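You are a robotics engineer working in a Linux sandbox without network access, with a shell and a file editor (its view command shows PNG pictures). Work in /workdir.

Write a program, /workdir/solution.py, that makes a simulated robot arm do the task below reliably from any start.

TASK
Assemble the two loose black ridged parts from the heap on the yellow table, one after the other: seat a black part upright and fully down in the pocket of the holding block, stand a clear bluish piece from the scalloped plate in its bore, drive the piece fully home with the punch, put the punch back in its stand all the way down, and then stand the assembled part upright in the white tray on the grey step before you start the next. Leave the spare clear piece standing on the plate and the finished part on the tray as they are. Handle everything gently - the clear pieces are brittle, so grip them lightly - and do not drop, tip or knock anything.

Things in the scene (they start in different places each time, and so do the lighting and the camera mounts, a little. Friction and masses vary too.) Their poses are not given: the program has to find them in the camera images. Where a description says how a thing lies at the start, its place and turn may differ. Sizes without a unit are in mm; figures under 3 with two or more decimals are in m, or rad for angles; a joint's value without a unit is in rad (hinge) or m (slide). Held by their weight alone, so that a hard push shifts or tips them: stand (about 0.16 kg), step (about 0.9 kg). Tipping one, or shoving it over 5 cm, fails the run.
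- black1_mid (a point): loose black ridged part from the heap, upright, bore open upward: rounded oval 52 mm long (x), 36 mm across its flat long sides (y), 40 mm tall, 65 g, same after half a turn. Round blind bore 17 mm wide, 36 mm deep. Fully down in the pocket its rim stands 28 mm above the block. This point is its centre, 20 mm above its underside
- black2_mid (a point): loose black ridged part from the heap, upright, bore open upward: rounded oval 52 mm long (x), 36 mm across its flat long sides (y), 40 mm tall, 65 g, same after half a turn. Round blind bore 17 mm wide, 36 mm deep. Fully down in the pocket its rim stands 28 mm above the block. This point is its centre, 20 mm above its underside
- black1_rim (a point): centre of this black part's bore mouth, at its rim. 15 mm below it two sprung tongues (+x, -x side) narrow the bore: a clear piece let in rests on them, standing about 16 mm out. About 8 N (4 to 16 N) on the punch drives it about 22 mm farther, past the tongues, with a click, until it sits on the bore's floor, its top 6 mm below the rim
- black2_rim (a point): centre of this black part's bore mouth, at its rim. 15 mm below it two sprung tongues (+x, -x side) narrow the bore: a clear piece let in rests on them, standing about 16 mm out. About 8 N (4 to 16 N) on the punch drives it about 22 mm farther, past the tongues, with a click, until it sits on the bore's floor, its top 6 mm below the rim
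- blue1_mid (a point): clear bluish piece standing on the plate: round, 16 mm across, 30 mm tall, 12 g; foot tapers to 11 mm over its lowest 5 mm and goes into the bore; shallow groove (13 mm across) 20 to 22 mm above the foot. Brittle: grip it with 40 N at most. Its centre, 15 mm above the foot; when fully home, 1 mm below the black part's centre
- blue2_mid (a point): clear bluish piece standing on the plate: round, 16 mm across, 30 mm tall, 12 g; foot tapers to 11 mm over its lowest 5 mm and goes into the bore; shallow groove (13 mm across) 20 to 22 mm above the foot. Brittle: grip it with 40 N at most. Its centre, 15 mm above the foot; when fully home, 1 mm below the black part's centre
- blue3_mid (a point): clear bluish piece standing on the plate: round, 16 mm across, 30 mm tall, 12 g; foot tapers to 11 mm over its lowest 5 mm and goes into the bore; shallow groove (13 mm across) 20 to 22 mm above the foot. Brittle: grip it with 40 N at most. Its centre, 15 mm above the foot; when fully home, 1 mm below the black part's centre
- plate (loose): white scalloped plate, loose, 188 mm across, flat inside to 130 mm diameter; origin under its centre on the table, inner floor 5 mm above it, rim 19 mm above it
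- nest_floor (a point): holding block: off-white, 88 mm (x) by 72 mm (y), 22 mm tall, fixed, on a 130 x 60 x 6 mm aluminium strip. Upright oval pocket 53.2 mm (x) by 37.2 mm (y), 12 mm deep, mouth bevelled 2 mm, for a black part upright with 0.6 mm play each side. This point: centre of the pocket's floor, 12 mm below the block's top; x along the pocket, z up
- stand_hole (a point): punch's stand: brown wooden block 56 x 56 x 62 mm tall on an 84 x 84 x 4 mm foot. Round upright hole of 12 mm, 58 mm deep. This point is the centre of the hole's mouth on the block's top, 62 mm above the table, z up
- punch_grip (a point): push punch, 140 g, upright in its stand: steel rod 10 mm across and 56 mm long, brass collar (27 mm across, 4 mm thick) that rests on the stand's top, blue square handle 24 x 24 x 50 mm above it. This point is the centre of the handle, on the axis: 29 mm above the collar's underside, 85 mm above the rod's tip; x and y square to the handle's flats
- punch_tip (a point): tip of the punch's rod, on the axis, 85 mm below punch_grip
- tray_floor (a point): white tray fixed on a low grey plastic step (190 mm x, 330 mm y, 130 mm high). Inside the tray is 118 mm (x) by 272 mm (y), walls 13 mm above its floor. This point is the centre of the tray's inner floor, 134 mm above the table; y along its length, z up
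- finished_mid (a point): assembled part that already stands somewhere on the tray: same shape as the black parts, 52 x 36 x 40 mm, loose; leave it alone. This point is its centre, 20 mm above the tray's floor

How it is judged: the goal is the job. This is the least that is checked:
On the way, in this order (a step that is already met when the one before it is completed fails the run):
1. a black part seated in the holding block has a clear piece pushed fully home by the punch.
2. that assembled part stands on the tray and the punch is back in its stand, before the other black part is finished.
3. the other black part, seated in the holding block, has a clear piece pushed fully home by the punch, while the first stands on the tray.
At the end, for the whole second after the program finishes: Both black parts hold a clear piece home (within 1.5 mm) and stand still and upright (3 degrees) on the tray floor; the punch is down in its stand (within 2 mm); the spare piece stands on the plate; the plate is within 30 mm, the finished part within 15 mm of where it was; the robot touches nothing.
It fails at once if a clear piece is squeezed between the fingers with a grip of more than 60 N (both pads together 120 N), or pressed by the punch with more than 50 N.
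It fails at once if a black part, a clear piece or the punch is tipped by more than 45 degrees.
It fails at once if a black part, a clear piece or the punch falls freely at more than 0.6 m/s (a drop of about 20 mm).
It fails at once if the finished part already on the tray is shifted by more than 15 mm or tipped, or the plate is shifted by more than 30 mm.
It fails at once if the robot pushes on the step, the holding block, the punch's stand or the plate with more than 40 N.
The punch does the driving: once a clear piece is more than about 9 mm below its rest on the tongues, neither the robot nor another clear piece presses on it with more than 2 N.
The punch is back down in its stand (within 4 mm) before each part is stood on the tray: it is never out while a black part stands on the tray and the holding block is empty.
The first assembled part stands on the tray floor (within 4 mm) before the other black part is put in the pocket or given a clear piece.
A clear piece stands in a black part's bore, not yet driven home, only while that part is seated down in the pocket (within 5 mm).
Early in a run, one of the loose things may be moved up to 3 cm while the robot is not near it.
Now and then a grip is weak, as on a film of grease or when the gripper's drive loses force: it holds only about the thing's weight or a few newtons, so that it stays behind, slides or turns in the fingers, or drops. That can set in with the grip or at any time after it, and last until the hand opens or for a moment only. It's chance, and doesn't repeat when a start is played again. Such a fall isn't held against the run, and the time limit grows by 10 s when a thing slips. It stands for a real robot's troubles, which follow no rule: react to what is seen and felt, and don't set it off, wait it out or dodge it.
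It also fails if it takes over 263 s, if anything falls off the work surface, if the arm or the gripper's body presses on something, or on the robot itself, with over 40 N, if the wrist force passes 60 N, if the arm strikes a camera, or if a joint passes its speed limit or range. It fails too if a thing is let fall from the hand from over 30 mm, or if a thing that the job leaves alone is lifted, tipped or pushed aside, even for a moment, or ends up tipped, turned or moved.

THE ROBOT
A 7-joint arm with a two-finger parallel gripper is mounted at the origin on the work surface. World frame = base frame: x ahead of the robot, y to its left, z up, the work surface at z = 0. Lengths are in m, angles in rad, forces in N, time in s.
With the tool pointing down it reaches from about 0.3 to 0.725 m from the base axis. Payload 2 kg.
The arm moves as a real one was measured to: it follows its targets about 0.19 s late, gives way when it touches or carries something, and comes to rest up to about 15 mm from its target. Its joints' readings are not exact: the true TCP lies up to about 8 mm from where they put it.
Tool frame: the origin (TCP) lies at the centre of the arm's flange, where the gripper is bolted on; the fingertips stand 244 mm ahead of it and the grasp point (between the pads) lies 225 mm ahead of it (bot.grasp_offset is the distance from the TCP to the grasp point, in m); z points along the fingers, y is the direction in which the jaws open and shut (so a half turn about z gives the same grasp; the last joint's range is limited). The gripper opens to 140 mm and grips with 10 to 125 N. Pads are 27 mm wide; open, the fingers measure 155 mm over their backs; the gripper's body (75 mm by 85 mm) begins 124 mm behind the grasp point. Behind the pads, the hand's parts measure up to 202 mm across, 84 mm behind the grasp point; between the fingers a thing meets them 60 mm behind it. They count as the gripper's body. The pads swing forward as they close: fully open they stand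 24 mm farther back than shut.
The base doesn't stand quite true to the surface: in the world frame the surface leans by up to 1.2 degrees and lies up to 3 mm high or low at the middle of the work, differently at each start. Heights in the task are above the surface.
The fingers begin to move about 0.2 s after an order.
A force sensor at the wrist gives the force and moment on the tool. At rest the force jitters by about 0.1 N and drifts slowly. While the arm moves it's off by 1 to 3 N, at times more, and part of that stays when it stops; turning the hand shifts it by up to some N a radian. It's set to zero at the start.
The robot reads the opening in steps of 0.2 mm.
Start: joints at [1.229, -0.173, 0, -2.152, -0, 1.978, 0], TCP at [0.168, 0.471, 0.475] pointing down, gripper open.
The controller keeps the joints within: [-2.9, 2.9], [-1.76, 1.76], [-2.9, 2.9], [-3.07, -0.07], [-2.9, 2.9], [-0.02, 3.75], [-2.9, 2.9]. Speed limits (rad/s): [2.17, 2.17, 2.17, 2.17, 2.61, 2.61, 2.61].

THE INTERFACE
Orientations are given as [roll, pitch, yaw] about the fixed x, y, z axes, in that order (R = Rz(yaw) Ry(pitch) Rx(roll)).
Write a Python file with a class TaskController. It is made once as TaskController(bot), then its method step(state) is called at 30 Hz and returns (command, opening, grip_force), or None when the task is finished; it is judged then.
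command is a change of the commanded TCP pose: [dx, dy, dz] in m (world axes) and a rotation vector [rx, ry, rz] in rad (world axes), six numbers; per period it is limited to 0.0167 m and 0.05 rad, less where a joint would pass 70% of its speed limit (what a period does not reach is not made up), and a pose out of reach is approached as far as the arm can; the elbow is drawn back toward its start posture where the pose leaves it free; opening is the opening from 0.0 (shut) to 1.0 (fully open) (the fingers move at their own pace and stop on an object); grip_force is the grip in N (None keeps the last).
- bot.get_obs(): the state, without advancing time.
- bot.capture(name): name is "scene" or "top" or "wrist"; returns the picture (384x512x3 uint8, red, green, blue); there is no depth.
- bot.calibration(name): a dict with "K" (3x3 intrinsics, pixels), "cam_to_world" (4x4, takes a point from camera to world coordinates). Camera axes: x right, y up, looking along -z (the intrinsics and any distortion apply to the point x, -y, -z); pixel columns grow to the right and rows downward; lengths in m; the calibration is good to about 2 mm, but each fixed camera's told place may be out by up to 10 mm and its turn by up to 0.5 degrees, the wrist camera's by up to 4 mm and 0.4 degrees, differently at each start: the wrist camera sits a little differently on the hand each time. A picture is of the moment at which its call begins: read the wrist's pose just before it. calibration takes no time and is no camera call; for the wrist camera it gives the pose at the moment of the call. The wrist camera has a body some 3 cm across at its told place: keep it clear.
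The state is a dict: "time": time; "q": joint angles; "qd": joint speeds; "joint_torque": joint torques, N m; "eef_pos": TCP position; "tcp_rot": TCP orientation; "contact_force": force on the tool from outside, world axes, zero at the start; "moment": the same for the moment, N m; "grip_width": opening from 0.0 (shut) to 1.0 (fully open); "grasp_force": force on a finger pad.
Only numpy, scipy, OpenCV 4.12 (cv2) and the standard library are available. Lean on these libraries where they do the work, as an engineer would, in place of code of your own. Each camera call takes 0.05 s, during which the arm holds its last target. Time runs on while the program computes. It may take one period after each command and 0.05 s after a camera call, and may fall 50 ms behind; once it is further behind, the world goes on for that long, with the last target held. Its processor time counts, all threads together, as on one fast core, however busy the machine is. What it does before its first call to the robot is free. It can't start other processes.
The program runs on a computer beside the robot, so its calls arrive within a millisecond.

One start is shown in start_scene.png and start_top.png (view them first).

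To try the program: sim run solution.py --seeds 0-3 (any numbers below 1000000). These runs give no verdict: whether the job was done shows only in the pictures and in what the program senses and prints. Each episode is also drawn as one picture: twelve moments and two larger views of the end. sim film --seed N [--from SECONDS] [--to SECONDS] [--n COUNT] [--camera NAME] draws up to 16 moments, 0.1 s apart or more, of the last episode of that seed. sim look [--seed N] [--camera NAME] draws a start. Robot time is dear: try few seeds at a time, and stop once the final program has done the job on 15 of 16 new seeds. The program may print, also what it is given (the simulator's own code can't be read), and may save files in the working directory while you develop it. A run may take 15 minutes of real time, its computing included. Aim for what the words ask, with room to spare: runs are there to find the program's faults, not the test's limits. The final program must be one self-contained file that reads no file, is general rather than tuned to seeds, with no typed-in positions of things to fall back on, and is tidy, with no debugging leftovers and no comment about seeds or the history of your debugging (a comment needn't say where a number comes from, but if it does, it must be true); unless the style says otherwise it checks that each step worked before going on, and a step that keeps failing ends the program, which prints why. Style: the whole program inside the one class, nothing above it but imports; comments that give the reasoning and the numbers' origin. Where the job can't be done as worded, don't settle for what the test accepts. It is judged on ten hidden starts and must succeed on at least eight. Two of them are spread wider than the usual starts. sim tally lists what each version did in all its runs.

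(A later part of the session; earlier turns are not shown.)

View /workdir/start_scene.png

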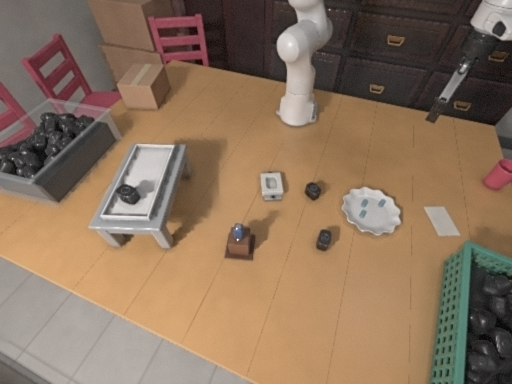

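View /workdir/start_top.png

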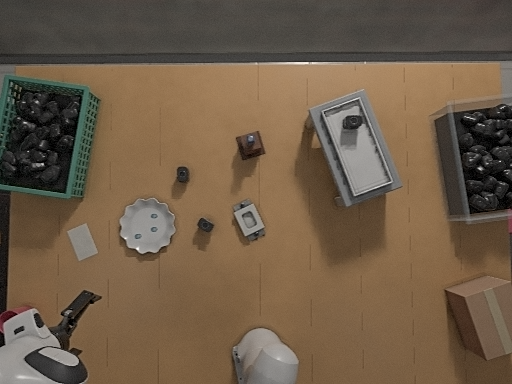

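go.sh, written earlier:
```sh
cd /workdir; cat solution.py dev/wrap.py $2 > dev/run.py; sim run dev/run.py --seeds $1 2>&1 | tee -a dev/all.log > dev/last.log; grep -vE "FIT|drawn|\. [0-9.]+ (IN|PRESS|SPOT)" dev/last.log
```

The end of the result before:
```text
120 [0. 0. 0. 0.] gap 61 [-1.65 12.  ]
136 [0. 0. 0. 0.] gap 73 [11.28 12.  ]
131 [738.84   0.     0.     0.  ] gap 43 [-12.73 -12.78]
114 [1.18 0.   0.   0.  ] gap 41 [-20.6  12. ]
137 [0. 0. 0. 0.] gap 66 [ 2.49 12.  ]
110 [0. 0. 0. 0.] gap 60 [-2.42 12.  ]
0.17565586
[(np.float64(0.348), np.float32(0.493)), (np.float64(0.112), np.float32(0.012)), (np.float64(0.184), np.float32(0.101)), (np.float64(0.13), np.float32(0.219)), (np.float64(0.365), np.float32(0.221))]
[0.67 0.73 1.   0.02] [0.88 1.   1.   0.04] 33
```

```bash
cd /workdir && cat -n solution.py | sed -n 1,700p
```

```bash
cd /workdir && cat dev/go.sh dev/wrap.py; sim tally
```

```text
     1	import itertools
     2	from types import SimpleNamespace
     3	
     4	import cv2
     5	import numpy as np
     6	from scipy import ndimage
     7	from scipy.optimize import least_squares
     8	from scipy.spatial.transform import Rotation
     9	
    10	
    11	class TaskController:
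    12	    """Assembles two black parts with a clear piece each and stands them on the tray.
    13	
    14	    The top camera says roughly where things are. The wrist camera, calibrated on the fingers, fixes each
    15	    thing from two views just before it is handled. A servo that cancels the arm's lag and friction brings
    16	    the fingertips to about half a millimetre, and every insertion ends on the force sensor. While a thing
    17	    is held, the pad force and the wrist camera watch for a slip.
    18	
    19	    The job is written as generators: each `yield` is one control period, in which `servo` steers the
    20	    fingertips to `goal` with the hand square to the table and turned by `yaw`. Things are located by the
    21	    centre of their top. Lengths are in m.
    22	    """
    23	
    24	    class Retry(Exception):
    25	        """A step did not work and the hand is empty; looking again and repeating the step may help."""
    26	
    27	    class Slip(Exception):
    28	        """The grip has gone weak or the thing has shifted, but it is still between the fingers."""
    29	
    30	    class Stop(Exception):
    31	        """The job cannot go on."""
    32	
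    33	    DT = 1 / 30
    34	
    35	    # The Franka Panda's link table (modified DH); it reproduces the TCP pose this arm reports.
    36	    DH_A = (0, 0, 0, 0.0825, -0.0825, 0, 0.088)
    37	    DH_D = (0.333, 0, 0.316, 0, 0.384, 0, 0.107)
    38	    DH_ALPHA = np.array([0, -1, 1, 1, -1, 1, 1]) * np.pi / 2
    39	    # True joint angle minus its reading, from a bundle adjustment of wrist pictures of the holding block.
    40	    # Things are measured from close to where they are handled, so little depends on it being exact.
    41	    JOINT_OFFSET = np.array([0, -3.3, 2.7, -3.2, 12.0, -4.7, -9.1]) * 1e-3
    42	    # The arm's own springs, dampers, dry friction and leftover weight, rounded from a fit to its joint torques.
    43	    K_JOINT = np.array([40, 30, 50, 25, 35, 25, 10.0])
    44	    K_TOOL = np.array([400, 400, 400, 15, 15, 15.0])
    45	    D_JOINT = np.array([4, 6, 5, 5, 3, 2, 1.0])
    46	    D_TOOL = np.array([37, 37, 37, 2, 2, 2.0])
    47	    FRICTION = np.array([0.85, 1.1, 0.82, 0.75, 0.8, 0.65, 0.32])
    48	    TORQUE_BIAS = np.array([0, -0.55, 0, 0.55, 0, 0.1, 0])
    49	    # Inertia felt at the tool, and the joint error at which friction is mostly cancelled. These and the
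    50	    # gains in `servo` were tuned on an offline model of the arm built from the figures above.
    51	    M_TOOL = np.array([6.3, 6.3, 6.3, 0.065, 0.065, 0.065])
    52	    BREAKAWAY_ERROR = np.array([3.5, 1, 3.5, 1, 3.5, 4.5, 5]) * 1e-3
    53	
    54	    # From the task's description.
    55	    TIP, STROKE = 0.244, 0.14
    56	    PART_H, PIECE_H, BLOCK_H, POCKET = 0.040, 0.030, 0.022, 0.012
    57	    PLATE_FLOOR, STAND_H, STEP_H, TRAY_H, TRAY_WALL, ROD = 0.005, 0.062, 0.130, 0.134, 0.013, 0.056
    58	    PIECE_OUT, PIECE_HOME = 0.016, -0.006
    59	    # Measured in wrist pictures: the bright ring around a part's bore, the grey cap on the punch's handle,
    60	    # and the punch's length with that cap, which stands 2 mm proud.
    61	    RING_R, CAP_R, PUNCH_H = 0.0104, 0.0079, 0.112
    62	
    63	    # How each thing is handled. The opening leaves 7 or 8 mm on either side. `force` is the usual grip and
    64	    # `firmest` the grip once it slips (a piece may take 40 N). `mark` is the radius of the circle on its top
    65	    # that is tracked in the hand, and `slack` the shift that counts as a slip, above that tracking's noise.
    66	    PIECE = SimpleNamespace(name="clear piece", width=0.016, length=PIECE_H, radius=0.008, opening=0.03,
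    67	                            force=25, firmest=34, mark=0.008, slack=0.004)
    68	    PUNCH = SimpleNamespace(name="punch", width=0.024, length=PUNCH_H, radius=0.014, opening=0.04,
    69	                            force=80, firmest=115, mark=CAP_R, slack=0.0025)
    70	    # A black part is taken by its flat sides, or by its ends (the hand turned by `twist`) where that is tight.
    71	    BY_SIDES = SimpleNamespace(name="black part", width=0.036, length=PART_H, radius=0.026, opening=0.051,
    72	                               force=50, firmest=75, mark=RING_R, slack=0.003, twist=0.0)
    73	    BY_ENDS = SimpleNamespace(**{**vars(BY_SIDES), "width": 0.052, "opening": 0.066, "twist": np.pi / 2})
    74	    PARTS = (BY_SIDES, BY_ENDS)
    75	
    76	    # What an outline looks like in a picture, going across it from the inside out.
    77	    BRIGHT_INSIDE, DARK_INSIDE, BRIGHT_LINE = -1, 1, 0
    78	
    79	    def __init__(self, bot):
    80	        self.bot = bot
    81	        self.job = self.held = None
    82	        self.opening, self.grip_force = 1.0, 20.0
    83	        self.table, self.level, self.heights = np.zeros(3), np.eye(3), {}
    84	        self.work = None            # the black part being assembled, unless it is in the hand
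    85	        self.stray_piece = None     # a clear piece that was left somewhere off the plate
    86	        self.piece_out = False      # a clear piece stands in the bore, not yet driven home
    87	        self.tray_parts = []        # what stands on the tray, once it has been looked at
    88	        self.retries = 0
    89	
    90	    def step(self, state):
    91	        if self.held and state["time"] > self.held.seen_at + 0.3:
    92	            self.glance()
    93	            state = self.bot.get_obs()
    94	        # Camera calls stretch a period; motions run on the clock so that they stay smooth.
    95	        self.dt = np.clip(state["time"] - self.state["time"], self.DT, 0.1) if self.job else self.DT
    96	        self.state = state
    97	        self.hand, self.jacobian = self.kinematics(state["q"] + self.JOINT_OFFSET)
    98	        if self.job is None:
    99	            self.start_servo()
   100	            self.job = self.run()
   101	        self.force_log = self.force_log[-5:] + [np.array(state["contact_force"])]
   102	        try:
   103	            next(self.job)
   104	        except StopIteration:
   105	            return None
   106	        return self.servo(), self.opening, self.grip_force
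   107	
   108	    def say(self, text):
   109	        print(f"[{self.state['time']:6.1f} s] {text}")
   110	
   111	    # ------------------------------------------------------------------ the job
   112	
   113	    def run(self):
   114	        try:
   115	            self.survey()
   116	            yield from self.calibrate_wrist()
   117	            if min(self.gap(self.step_box(), point[:2]) for point in (self.block.point, self.hole)) < 0.1:
   118	                # The hand will work close beside the step, so the top camera's estimate will not do.
   119	                yield from self.attempt(self.find_tray)
   120	            yield from self.attempt(self.find_block)
   121	            for first in (True, False):
   122	                self.work = self.on_table(self.loose_parts.pop(0), self.PART_H)
   123	                yield from self.attempt(self.seat_part)
   124	                yield from self.attempt(self.load_piece)
   125	                yield from self.attempt(self.drive_piece)
   126	                if first:
   127	                    yield from self.attempt(self.find_tray)
   128	                yield from self.attempt(self.deliver)
   129	            yield from self.move(self.goal + 0.04 * self.up)
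   130	            yield from self.settle(0.003)
   131	            self.say("both parts are assembled and stand on the tray")
   132	        except self.Stop as why:
   133	            self.say(f"stopping: {why}")
   134	            yield from self.brake()
   135	
   136	    def attempt(self, action):
   137	        """Every action starts from what it sees, so after a mishap it can simply be run again."""
   138	        for self.retries in range(5):
   139	            try:
   140	                return (yield from action())
   141	            except self.Retry as why:
   142	                trouble = why
   143	            self.say(f"{trouble}; looking again")
   144	            yield from self.brake()
   145	            self.touching = False
   146	            yield from self.move(self.goal + 0.02 * self.up)
   147	        raise self.Stop(f"{action.__name__} keeps failing: {trouble}")
   148	
   149	    def seat_part(self):
   150	        part = yield from self.part_in_pocket()
   151	        if not part:
   152	            part = yield from self.find_part()
   153	            self.note_height(f"part {len(self.loose_parts)}", part.point, self.PART_H)
   154	            kind = yield from self.take_part(part, 0.008, [SimpleNamespace(point=self.seat, yaw=self.block.yaw)])
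   155	            yaw = self.jaw_yaw(kind, self.block)
   156	            yield from self.carry(self.block.point, yaw)
   157	            yield from self.put_in_pocket(yaw)
   158	            part = yield from self.part_in_pocket()
   159	        if not part:
   160	            raise self.Retry("the black part is not down in the pocket")
   161	        self.work = part.point
   162	
   163	    def take_part(self, part, lift, later=()):
   164	        """Pick a black part up with the first grip that leaves room, here and at the `later` places.
   165	
   166	        23 mm deep leaves the fingertips 5 mm above the block; 17 mm keeps them above the plate's 19 mm rim.
   167	        """
   168	        def room(grip):
   169	            kind, depth = grip
   170	            return min(self.room(place.point - depth * self.up, [self.jaw_yaw(kind, place)], kind.opening)[0]
   171	                       for place in (part, *later))
   172	
   173	        kind, depth = max(itertools.product(self.PARTS, (0.023, 0.017)), key=room)
   174	        if room((kind, depth)) < 0:
   175	            raise self.Stop("there is no room for the hand around the black part")
   176	        self.set_opening(kind.opening)
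   177	        yaw = self.jaw_yaw(kind, part)
   178	        yield from self.travel(part.point + 0.016 * self.up, yaw)
   179	        yield from self.await_opening()
   180	        yield from self.take(kind, SimpleNamespace(point=part.point, yaw=yaw), depth, lift)
   181	        return kind
   182	
   183	    def jaw_yaw(self, kind, part):
   184	        """Of the two turns that give this grip, the one that keeps the last joint nearer mid-range."""
   185	        return self.nearest_angle(part.yaw + kind.twist, self.bearing(part.point) + 0.3 * kind.twist, np.pi)
   186	
   187	    @property
   188	    def seat(self):
   189	        """Where the rim of a seated black part is."""
   190	        return self.block.point + (self.PART_H - self.POCKET) * self.up
   191	
   192	    def put_in_pocket(self, yaw):
   193	        yield from self.insert(self.block.point, yaw, travel=self.POCKET + 0.005, enough=0.0075, limit=6, stride=0.002)
   194	        yield from self.let_go()
   195	
   196	    def load_piece(self):
   197	        yaw = self.roomy_yaw(self.work, self.PIECE.opening, self.block.yaw)
   198	        if self.stray_piece is None or self.apart(self.stray_piece, self.work) > 0.01:
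   199	            piece = yield from self.find_piece()
   200	            # Gripped by its top 13 mm, it reaches the tongues before the fingertips reach the rim. It is let
   201	            # in at most 1 mm past them: driving it is for the punch.
   202	            yield from self.take(self.PIECE, piece, 0.013, 0.008)
   203	            yield from self.carry(self.work, yaw)
   204	            yield from self.insert(self.work, yaw, travel=self.PIECE_H - self.PIECE_OUT + 0.001,
   205	                                   enough=0.008, limit=3, stride=0.002, speed=0.014)
   206	            yield from self.let_go()
   207	        view = yield from self.view_between_fingers(self.work + self.PIECE_OUT * self.up, yaw)
   208	        if not self.see_piece_in_bore(view):
   209	            self.stray_piece = self.on_table(self.work + [0.011, 0, 0], self.PIECE_H)
   210	            raise self.Retry("no clear piece stands in the bore")
   211	        self.stray_piece, self.piece_out = None, True
   212	
   213	    def drive_piece(self):
   214	        punch = yield from self.find_punch()
   215	        if not self.piece_out:
   216	            return
   217	        # Gripped just above the collar, a slipping punch has the longest way to go before it is lost.
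   218	        yield from self.take(self.PUNCH, punch, 0.047, self.ROD + 0.006)
   219	        if (yield from self.bring(self.work + self.PIECE_OUT * self.up, self.yaw, tolerated=0.02)):
   220	            try:
   221	                yield from self.press()
   222	            except self.Slip:
   223	                yield from self.steady()
   224	            yield from self.withdraw_punch()
   225	        yield from self.stow_punch()
   226	        if self.piece_out:
   227	            raise self.Retry("the clear piece is not home yet")
   228	
   229	    def press(self):
   230	        """Push with the punch until, at the depth of the bore's floor, the force rises well above the tongues'."""
   231	        def to_go():
   232	            return (self.foot - self.work) @ self.up - self.PIECE_HOME
   233	
   234	        yield from self.zero_force()
   235	        tongues = 0.0
   236	        # 28 N is well above the tongues' 16 N and well below the 50 N that a piece can take.
   237	        for _ in self.slide(-0.065, 28, speed=0.015, give=0.001, heed_slip=True):
   238	            yield
   239	            if to_go() > 0.003:
   240	                tongues = max(tongues, self.force @ self.up)
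   241	            elif self.force @ self.up > tongues + 8:
   242	                break
   243	        self.glance()
   244	        self.check_grip()
   245	        self.piece_out = abs(to_go()) > 0.005
   246	
   247	    def withdraw_punch(self):
   248	        """Lift the punch off the piece. If it stays behind, stand it on the piece for a fresh grip."""
   249	        for _ in range(5):
   250	            yield from self.relax()
   251	            slid = self.held.slid
   252	            try:
   253	                yield from self.lift(max((self.work - self.foot) @ self.up + 0.006, 0.008))
   254	                return
   255	            except self.Slip:
   256	                yield from self.steady()
   257	            if self.held.slid - slid < self.PUNCH.slack:
   258	                continue
   259	            # The fingers open only once the force sensor says that the punch stands on something.
   260	            yield from self.zero_force()
   261	            if (yield from self.slide(-0.045, 4, speed=0.02)):
   262	                yield from self.relax()
< truncated lines 263-455 >
... self.work = top
   456	        elif kind is self.PIECE:
   457	            self.stray_piece = None if self.apart(place, self.plate) < 0.07 else top
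   458	
   459	    # ------------------------------------------------------------------ the fingers
   460	
   461	    def set_opening(self, width):
   462	        self.opening = width / self.STROKE
   463	
   464	    def await_opening(self):
   465	        for _ in range(60):
   466	            if abs(self.width - self.opening * self.STROKE) < 0.001:
   467	                return
   468	            yield
   469	
   470	    def release(self, width):
   471	        self.held, self.touching = None, True
   472	        self.set_opening(width)
   473	        yield from self.await_opening()
   474	
   475	    def grip(self, kind, top):
   476	        """Close on a thing whose top centre is `top`, and remember where it sits in the hand."""
   477	        self.grip_force, self.touching = kind.force, True
   478	        # Stopping just short first spares the thing a blow from the moving pads.
   479	        self.set_opening(kind.width + 0.002)
   480	        yield from self.wait(0.2)
   481	        self.opening = 0.0
   482	        yield from self.wait(0.4)
   483	        for _ in range(20):
   484	            if self.state["grasp_force"] > 0.8 * kind.force:
   485	                break
   486	            yield
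   487	        # The fingers flex, so a firm grip reads a few millimetres less than the thing's width.
   488	        if self.state["grasp_force"] < 0.7 * kind.force or not -0.007 < self.width - kind.width < 0.002:
   489	            trouble = f"{self.state['grasp_force']:.0f} N at {self.width * 1e3:.0f} mm is no grip on the {kind.name}"
   490	            yield from self.release(kind.opening)
   491	            raise self.Retry(trouble)
   492	        # Relative to the fingertips. Closing centres the thing and squares it up along y, and nothing else.
   493	        rotation = self.hand[:3, :3]
   494	        top = rotation.T @ (top - self.tips) * [1, 0, 1]
   495	        foot = top - kind.length * rotation.T @ self.up * [1, 0, 1]
   496	        self.held = SimpleNamespace(name=kind.name, kind=kind, top=top, gripped_foot=foot, foot=foot,
   497	                                    mark_at=None, slid=0.0, heeded=0.0, weak=False, seen_at=0.0)
   498	        self.glance()
   499	
   500	    def glance(self):
   501	        """See how far the held thing has slid toward the fingertips since it was gripped."""
   502	        held, view = self.held, self.snap("wrist")
   503	        shifts = np.arange(-0.016, 0.004 - held.top[2], 0.0002)
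   504	        if held.mark_at is None:
   505	            shifts = shifts[np.abs(shifts) < 0.008]
   506	        points, outward = self.circle(held.kind.mark, count=64)
   507	        if held.kind is self.PIECE:
   508	            # Between the pads only its two ends show: the top's far edge and, nearer the camera, the foot.
   509	            ends = np.abs(outward[:, 0]) > 0.8
   510	            points, outward = points[ends], outward[ends]
   511	            points[outward[:, 0] < 0, 2] = self.PIECE_H - 0.005
   512	        marks = held.top + [0, 0, self.TIP] + np.outer(shifts, [0, 0, 1])[:, None] + points
   513	
   514	        def fall(image, inner, outer):
   515	            a, b = (self.sample(image, self.project(view.K, self.mount, marks + d * outward)) for d in (inner, outer))
   516	            return a - b
   517	
   518	        if held.kind in self.PARTS:
   519	            score = np.tanh((fall(view.grey, 0, -0.0012) + fall(view.grey, 0, 0.0012)) / 30)
   520	        elif held.kind is self.PUNCH:
   521	            score = np.tanh(fall(view.grey, -0.0012, 0.0012) / 30)
   522	        else:
   523	            # Bluer than any background, but darker than some and brighter than others.
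   524	            score = (np.tanh(fall(view.blue, -0.0012, 0.0012) / 30)
   525	                     * np.tanh(np.abs(fall(view.grey, -0.0006, 0.0006)) / 15))
   526	        best = shifts[score.mean(1).argmax()]
   527	        if held.mark_at is None:
   528	            held.mark_at = best
   529	        held.slid, held.seen_at = best - held.mark_at, view.time
   530	        held.foot = held.gripped_foot + [0, 0, held.slid * (abs(held.slid) > 0.7 * held.kind.slack)]
   531	
   532	    def grip_is_weak(self):
   533	        return self.state["grasp_force"] < 0.7 * self.held.kind.force
   534	
   535	    def check_grip(self, heed_slip=True):
   536	        """Raise Retry if the held thing is gone, and Slip once for each new sign of slipping."""
   537	        held = self.held
   538	        if not held:
   539	            return
   540	        if self.width < 0.45 * held.kind.width:
   541	            self.held = None
   542	            self.note_left(held.kind, self.tips)
   543	            raise self.Retry(f"the {held.name} slipped out of the fingers")
   544	        weak = self.grip_is_weak()
   545	        held.weak = held.weak and weak
   546	        if weak > held.weak or abs(held.slid - held.heeded) > held.kind.slack:
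   547	            self.grip_force = held.kind.firmest
   548	            if heed_slip:
   549	                held.weak, held.heeded = weak, held.slid
   550	                self.say(f"the {held.name} slips: {self.state['grasp_force']:.0f} N, slid {held.slid * 1e3:.0f} mm")
   551	                raise self.Slip
   552	
   553	    def steady(self):
   554	        """After a slip: stop, and see where the thing is now."""
   555	        yield from self.brake()
   556	        yield from self.wait(0.1)
   557	        self.check_grip(heed_slip=False)
   558	        self.glance()
   559	        self.held.heeded = self.held.slid
   560	
   561	    def tips_for(self, foot, yaw):
   562	        """Where the fingertips must be for the held thing's foot to be at `foot`."""
   563	        return foot - self.hand_rotation(yaw) @ self.held.foot
   564	
   565	    @property
   566	    def foot(self):
   567	        return self.tips + self.hand[:3, :3] @ self.held.foot
   568	
   569	    # ------------------------------------------------------------------ going to look at things
   570	
   571	    def view_from_above(self, point, clearance=0.05, yaw=None):
   572	        """Put the camera straight over a point, where the fingers hide little around it."""
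   573	        if yaw is None:
   574	            # The fingers are 67 mm beyond the camera; for far things they swing aside to stay within reach.
   575	            yaw = self.bearing(point) + (1.3 if np.linalg.norm(point[:2]) > 0.66 else 0.0)
   576	        # What glare or shadow spoilt in one picture may show in a slightly different one.
   577	        place = point + self.hand_rotation(yaw) @ [-self.mount[0, 3], 0.012 * self.retries * (-1) ** self.retries,
   578	                                                   -clearance]
   579	        height = max(self.height(place), self.safe_heights([place], [yaw], self.opening * self.STROKE)[0])
   580	        yield from self.travel(self.on_table(place, height), yaw)
   581	        yield from self.settle(0.003)
   582	        return self.look()
   583	
   584	    def view_between_fingers(self, point, yaw, clearance=0.016):
   585	        yield from self.travel(point + clearance * self.up, yaw)
   586	        yield from self.await_opening()
   587	        yield from self.settle(0.002)
   588	        return self.look()
   589	
   590	    def close_look(self, name, outline, thing, first, yaw, clearance=0.016):
   591	        """Hover over a thing and fix its place, height included, from this view and the first together."""
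   592	        second = yield from self.view_between_fingers(thing.point, yaw, clearance)
   593	        thing = self.fit_thing(outline, [first, second], thing.point, thing.yaw, (0.01, 0.01, 0.01, 0.1),
   594	                               reaches=(5, 3, 2, 1.5))
   595	        if thing.quality < 0.55:
   596	            raise self.Retry(f"two views of the {name} disagree")
   597	        return thing
   598	
   599	    def find_block(self):
   600	        self.set_opening(self.BY_SIDES.opening)
   601	        seen_from_top = self.block.point
   602	        along = self.nearest_angle(self.block.yaw, self.bearing(seen_from_top), np.pi)
   603	        yaw = self.roomy_yaw(seen_from_top + 0.04 * self.up, self.BY_SIDES.opening, along)
   604	        first = yield from self.view_from_above(seen_from_top, 0.06, yaw)
   605	        self.block = yield from self.close_look("holding block", self.block_outline, self.see_block(first), first,
   606	                                                yaw, clearance=0.04)
   607	        self.block.yaw = self.nearest_angle(self.block.yaw, along, np.pi)
   608	        self.note_height("block", self.block.point, self.BLOCK_H)
   609	        # The block is fixed, so it also shows how far out the top camera is.
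   610	        shift = (self.block.point - seen_from_top) * [1, 1, 0]
   611	        self.plate, self.hole = self.plate + shift, self.hole + shift
   612	        if not self.tray_parts:
   613	            self.tray.point = self.tray.point + shift
   614	        self.loose_parts = sorted((part + shift for part in self.loose_parts),
   615	                                  key=lambda part: self.apart(part, self.block.point))
   616	
   617	    def find_part(self):
   618	        self.set_opening(self.BY_SIDES.opening)
   619	        first = yield from self.view_from_above(self.work)
   620	        part, *others = sorted(self.see_parts(first, self.work, 0.09), key=lambda p: self.apart(p.point, self.work))
   621	        if any(self.apart(part.point, other.point) < 0.02 for other in self.tray_parts):
   622	            raise self.Retry("the black part is not where it fell")
   623	        if others and self.loose_parts and self.apart(others[0].point, self.loose_parts[0]) < 0.05:
   624	            self.loose_parts[0] = others[0].point
   625	        self.work = part.point
   626	        yaw = self.roomy_yaw(part.point + 0.016 * self.up, self.BY_SIDES.opening, self.jaw_yaw(self.BY_SIDES, part))
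   627	        part = yield from self.close_look("black part", self.part_outline, part, first, yaw)
   628	        self.work = part.point
   629	        return part
   630	
   631	    def part_in_pocket(self):
   632	        """The black part if it is seen seated in the pocket, else None."""
   633	        if self.apart(self.work, self.block.point) > 0.005:
   634	            return None
   635	        self.set_opening(self.BY_SIDES.opening)
   636	        yaw = self.roomy_yaw(self.seat - 0.023 * self.up, self.BY_SIDES.opening, self.block.yaw, np.pi / 2)
   637	        view = yield from self.view_between_fingers(self.seat, yaw)
   638	        part = self.fit_thing(self.part_outline, [view], self.seat, self.block.yaw, (0.003, 0.003, 0.0003, 0.03))
   639	        # Seen at this slant, a part that stands 12 mm too high seems 3 mm out of place.
   640	        return part if part.quality > 0.55 and np.linalg.norm(part.point - self.seat) < 0.0019 else None
   641	
   642	    def find_piece(self):
   643	        self.set_opening(self.PIECE.opening)
   644	        on_plate = self.stray_piece is None
   645	        near = self.on_table(self.plate, self.PLATE_FLOOR + self.PIECE_H) if on_plate else self.stray_piece
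   646	        first = yield from self.view_from_above(near, 0.06)
   647	        pieces = self.see_pieces(first, near, 0.1)
   648	
   649	        def merit(choice):
   650	            """Room between the open pads and the other pieces, then little turning and a short way."""
   651	            piece, yaw = choice
   652	            offsets = [np.abs((other.point - piece.point) @ self.upright(yaw))[:2]
   653	                       for other in pieces if other is not piece]
   654	            room = min([0.025] + [np.linalg.norm(np.maximum(offset - [0.0135, 0.0225], 0)) for offset in offsets])
   655	            way = 0.02 * self.apart(piece.point, self.block.point) if on_plate else self.apart(piece.point, near)
   656	            return room - 0.003 * abs(yaw - self.bearing(near)) - way
   657	
   658	        piece, yaw = max(itertools.product(pieces, self.bearing(near) + np.linspace(-1.5, 1.5, 13)), key=merit)
   659	        piece = yield from self.close_look("clear piece", self.piece_outline, piece, first, yaw)
   660	        piece.yaw = yaw
   661	        if on_plate:
   662	            self.note_height("plate", piece.point, self.PLATE_FLOOR + self.PIECE_H)
   663	        return piece
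   664	
   665	    def find_punch(self):
   666	        self.set_opening(self.PUNCH.opening)
   667	        rise = (self.PUNCH_H - self.ROD) * self.up
   668	        near = self.on_table(self.hole, self.STAND_H) + rise
   669	        first = yield from self.view_from_above(near, 0.035)
   670	        punch = self.see_punch(first, near, 0.055)
   671	        self.hole = punch.point - rise
   672	        yaw = self.roomy_yaw(punch.point - 0.047 * self.up, self.PUNCH.opening,
   673	                             self.nearest_angle(punch.yaw, (self.yaw + self.block.yaw) / 2, np.pi / 2), np.pi / 2)
   674	        punch = yield from self.close_look("punch", self.punch_outline, punch, first, yaw)
   675	        if abs(punch.point[2] - near[2]) > 0.012:
   676	            raise self.Retry("the punch is not down in its stand")
   677	        punch.yaw, self.hole = self.nearest_angle(punch.yaw, yaw, np.pi / 2), punch.point - rise
   678	        self.note_height("stand", self.hole, self.STAND_H)
   679	        return punch
   680	
   681	    def find_tray(self):
   682	        """Fix the tray and the finished part on it, with the tray lying across the picture."""
   683	        self.set_opening(self.BY_SIDES.opening)
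   684	        floor = self.on_table(self.tray.point, self.TRAY_H)
   685	        yaw = self.nearest_angle(self.tray.yaw + np.pi / 2, self.bearing(floor) + 1.5, np.pi)
   686	        view = yield from self.view_from_above(floor, self.PART_H + 0.04, yaw)
   687	        tray = self.fit_thing(self.tray_outline, [view], floor, self.tray.yaw, (0.02, 0.02, 1e-4, 0.1),
   688	                              reaches=(20, 12, 6, 3, 2))
   689	        if tray.quality < 0.4:
   690	            raise self.Retry("the tray is not clearly seen")
   691	        self.tray = tray
   692	        self.tray_parts = [part for part in self.see_parts(view, tray.point + self.PART_H * self.up, 0.13)
   693	                           if abs((part.point - tray.point) @ self.upright(tray.yaw)[:, 1]) < 0.06]
   694	
   695	    # ------------------------------------------------------------------ recognising things in a wrist picture
   696	
   697	    def see_block(self, view):
   698	        # With its strip it is the one large colourless patch here, and symmetric about its centre.
   699	        pixels, points = self.plan_view(view, self.block.point, 0.1, 0.001)
   700	        red, _, blue = cv2.split(self.sample(view.image, pixels))
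```

```text
cd /workdir; cat solution.py dev/wrap.py $2 > dev/run.py; sim run dev/run.py --seeds $1 2>&1 | tee -a dev/all.log > dev/last.log; grep -vE "FIT|drawn|\. [0-9.]+ (IN|PRESS|SPOT|TAKE)" dev/last.log

import pickle as _pk, sys as _sys, traceback as _tb
_Base=TaskController
class _Bot:
    def __init__(s,b,o): s.b=b;s.o=o;s.grasp_offset=b.grasp_offset
    def get_obs(s): s.st=s.b.get_obs();return s.st
    def calibration(s,n): s.c=s.b.calibration(n);return s.c
    def capture(s,n):
        im=s.b.capture(n);f=_sys._getframe(2);names=[]
        while f and len(names)<5 and f.f_code.co_name!='step': names.append(f.f_code.co_name);f=f.f_back
        names+=['','']
        o=s.o;o._shots.append(('/'.join(names[::-1]).strip('/') if n=='wrist' else n,s.st,s.c,im[150:310,200:320].copy() if names[0]=='glance' or names[1]=='glance' else im,dict(level=o.level.copy(),table=o.table.copy(),held={k:v for k,v in vars(o.held).items() if k!='kind'} if o.held else None)));return im
class TaskController(_Base):
    def __init__(s,bot):
        s._log=[];s._shots=[];s._said=[];super().__init__(_Bot(bot,s))
    def say(s,t): s._said.append((s.state['time'],t));super().say(t)
    def step(s,st):
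        try: r=super().step(st)
        except Exception: print(_tb.format_exc());r=None
        g=s.job;names=[]
        while g is not None and hasattr(g,'gi_code'): names.append(g.gi_code.co_name);g=g.gi_yieldfrom
        s._log.append((s.state,s.goal.copy(),s.tips.copy(),s.force_zero.copy(),s.opening,'/'.join(names[1:]),s.held.name if s.held else '',s.held.slid if s.held else 0))
        if r is None or len(s._log)%600==0:
            if not hasattr(s,'_id'): s._id='%04x'%(int(s._shots[0][3].astype(np.int64).sum())%65536);print('id',s._id)
        if r is None or (st['time']>261.5 and not hasattr(s,'_late')):
            s._late=1;_pk.dump((s._log,s._shots,s._said),open('/workdir/data/r_%s.pkl'%s._id,'wb'))
        return r
    def dbg(s,t): s._said.append((s.state['time'],t));print('  . %.1f %s'%(s.state['time'],t))
    def fit_thing(s,outline,views,point,yaw,*a,**k):
        r=super().fit_thing(outline,views,point,yaw,*a,**k);f=_sys._getframe(1)
        if f.f_code.co_name=='<listcomp>': f=f.f_back
        s.dbg('FIT %s %s q %.2f d %s h %.1f at %s'%(f.f_code.co_name,outline.__name__[:-8],r.quality,np.round((r.point-point)*1e3,1),s.height(r.point)*1e3,np.round(r.point[:2]*1e3)));return r
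    def insert(s,mouth,*a,**k):
        yield from super().insert(mouth,*a,**k);s.dbg('IN %s %s slid %.1f'%(s.held.name,np.round((s.foot-mouth)*1e3,1),s.held.slid*1e3))
    def press(s):
        yield from super().press();s.dbg('PRESS %s F %.1f'%(np.round((s.foot-s.work)*1e3,1),s.force[2]))
    def tray_spot(s,k):
        p=super().tray_spot(k);R=s.upright(s.tray.yaw);s.dbg('SPOT %s others %s'%(np.round(((p-s.tray.point)@R)[:2]*1e3),[np.round(((o.point-s.tray.point)@R)[:2]*1e3).tolist() for o in s.tray_parts]));return p
    def take(s,kind,thing,depth,lift):
        s.dbg('TAKE %s w %.0f depth %.0f yaw %.2f room %.0f'%(kind.name,kind.width*1e3,depth*1e3,thing.yaw,s.room(thing.point-depth*s.up,[thing.yaw],kind.opening)[0]*1e3));yield from super().take(kind,thing,depth,lift)
version 1, dev/probe0.py: 12 runs, on seeds 0-11; peak wrist force 0 N, highest fall 0 mm, largest shift of a thing to be left alone 0 mm
version 2, dev/ex1.py: 2 runs, on seeds 0-1; peak wrist force 2 N, highest fall 0 mm, largest shift of a thing to be left alone 0 mm
version 3, dev/ex2.py: 2 runs, on seeds 2-3; peak wrist force 3 N, highest fall 0 mm, largest shift of a thing to be left alone 0 mm
version 4, dev/run.py: 2 runs, on seeds 4-5; peak wrist force 26 N, highest fall 1 mm, largest shift of a thing to be left alone 0 mm
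version 5, dev/run.py: 2 runs, on seeds 6-7; peak wrist force 14 N, highest fall 1 mm, largest shift of a thing to be left alone 0 mm
version 6, dev/run.py: 4 runs, on seeds 8-11; peak wrist force 16 N, highest fall 1 mm, largest shift of a thing to be left alone 0 mm
version 7, dev/run.py: 8 runs, on seeds 8,12-18; peak wrist force 14 N, highest fall 7 mm, largest shift of a thing to be left alone 0 mm
version 8, dev/run.py: 4 runs, on seeds 19-22; peak wrist force 14 N, highest fall 1 mm, largest shift of a thing to be left alone 0 mm
version 9, dev/probe1.py: 40 runs, on seeds 100-139; peak wrist force 0 N, highest fall 0 mm, largest shift of a thing to be left alone 0 mm
The program as it stands hasn't run.
```

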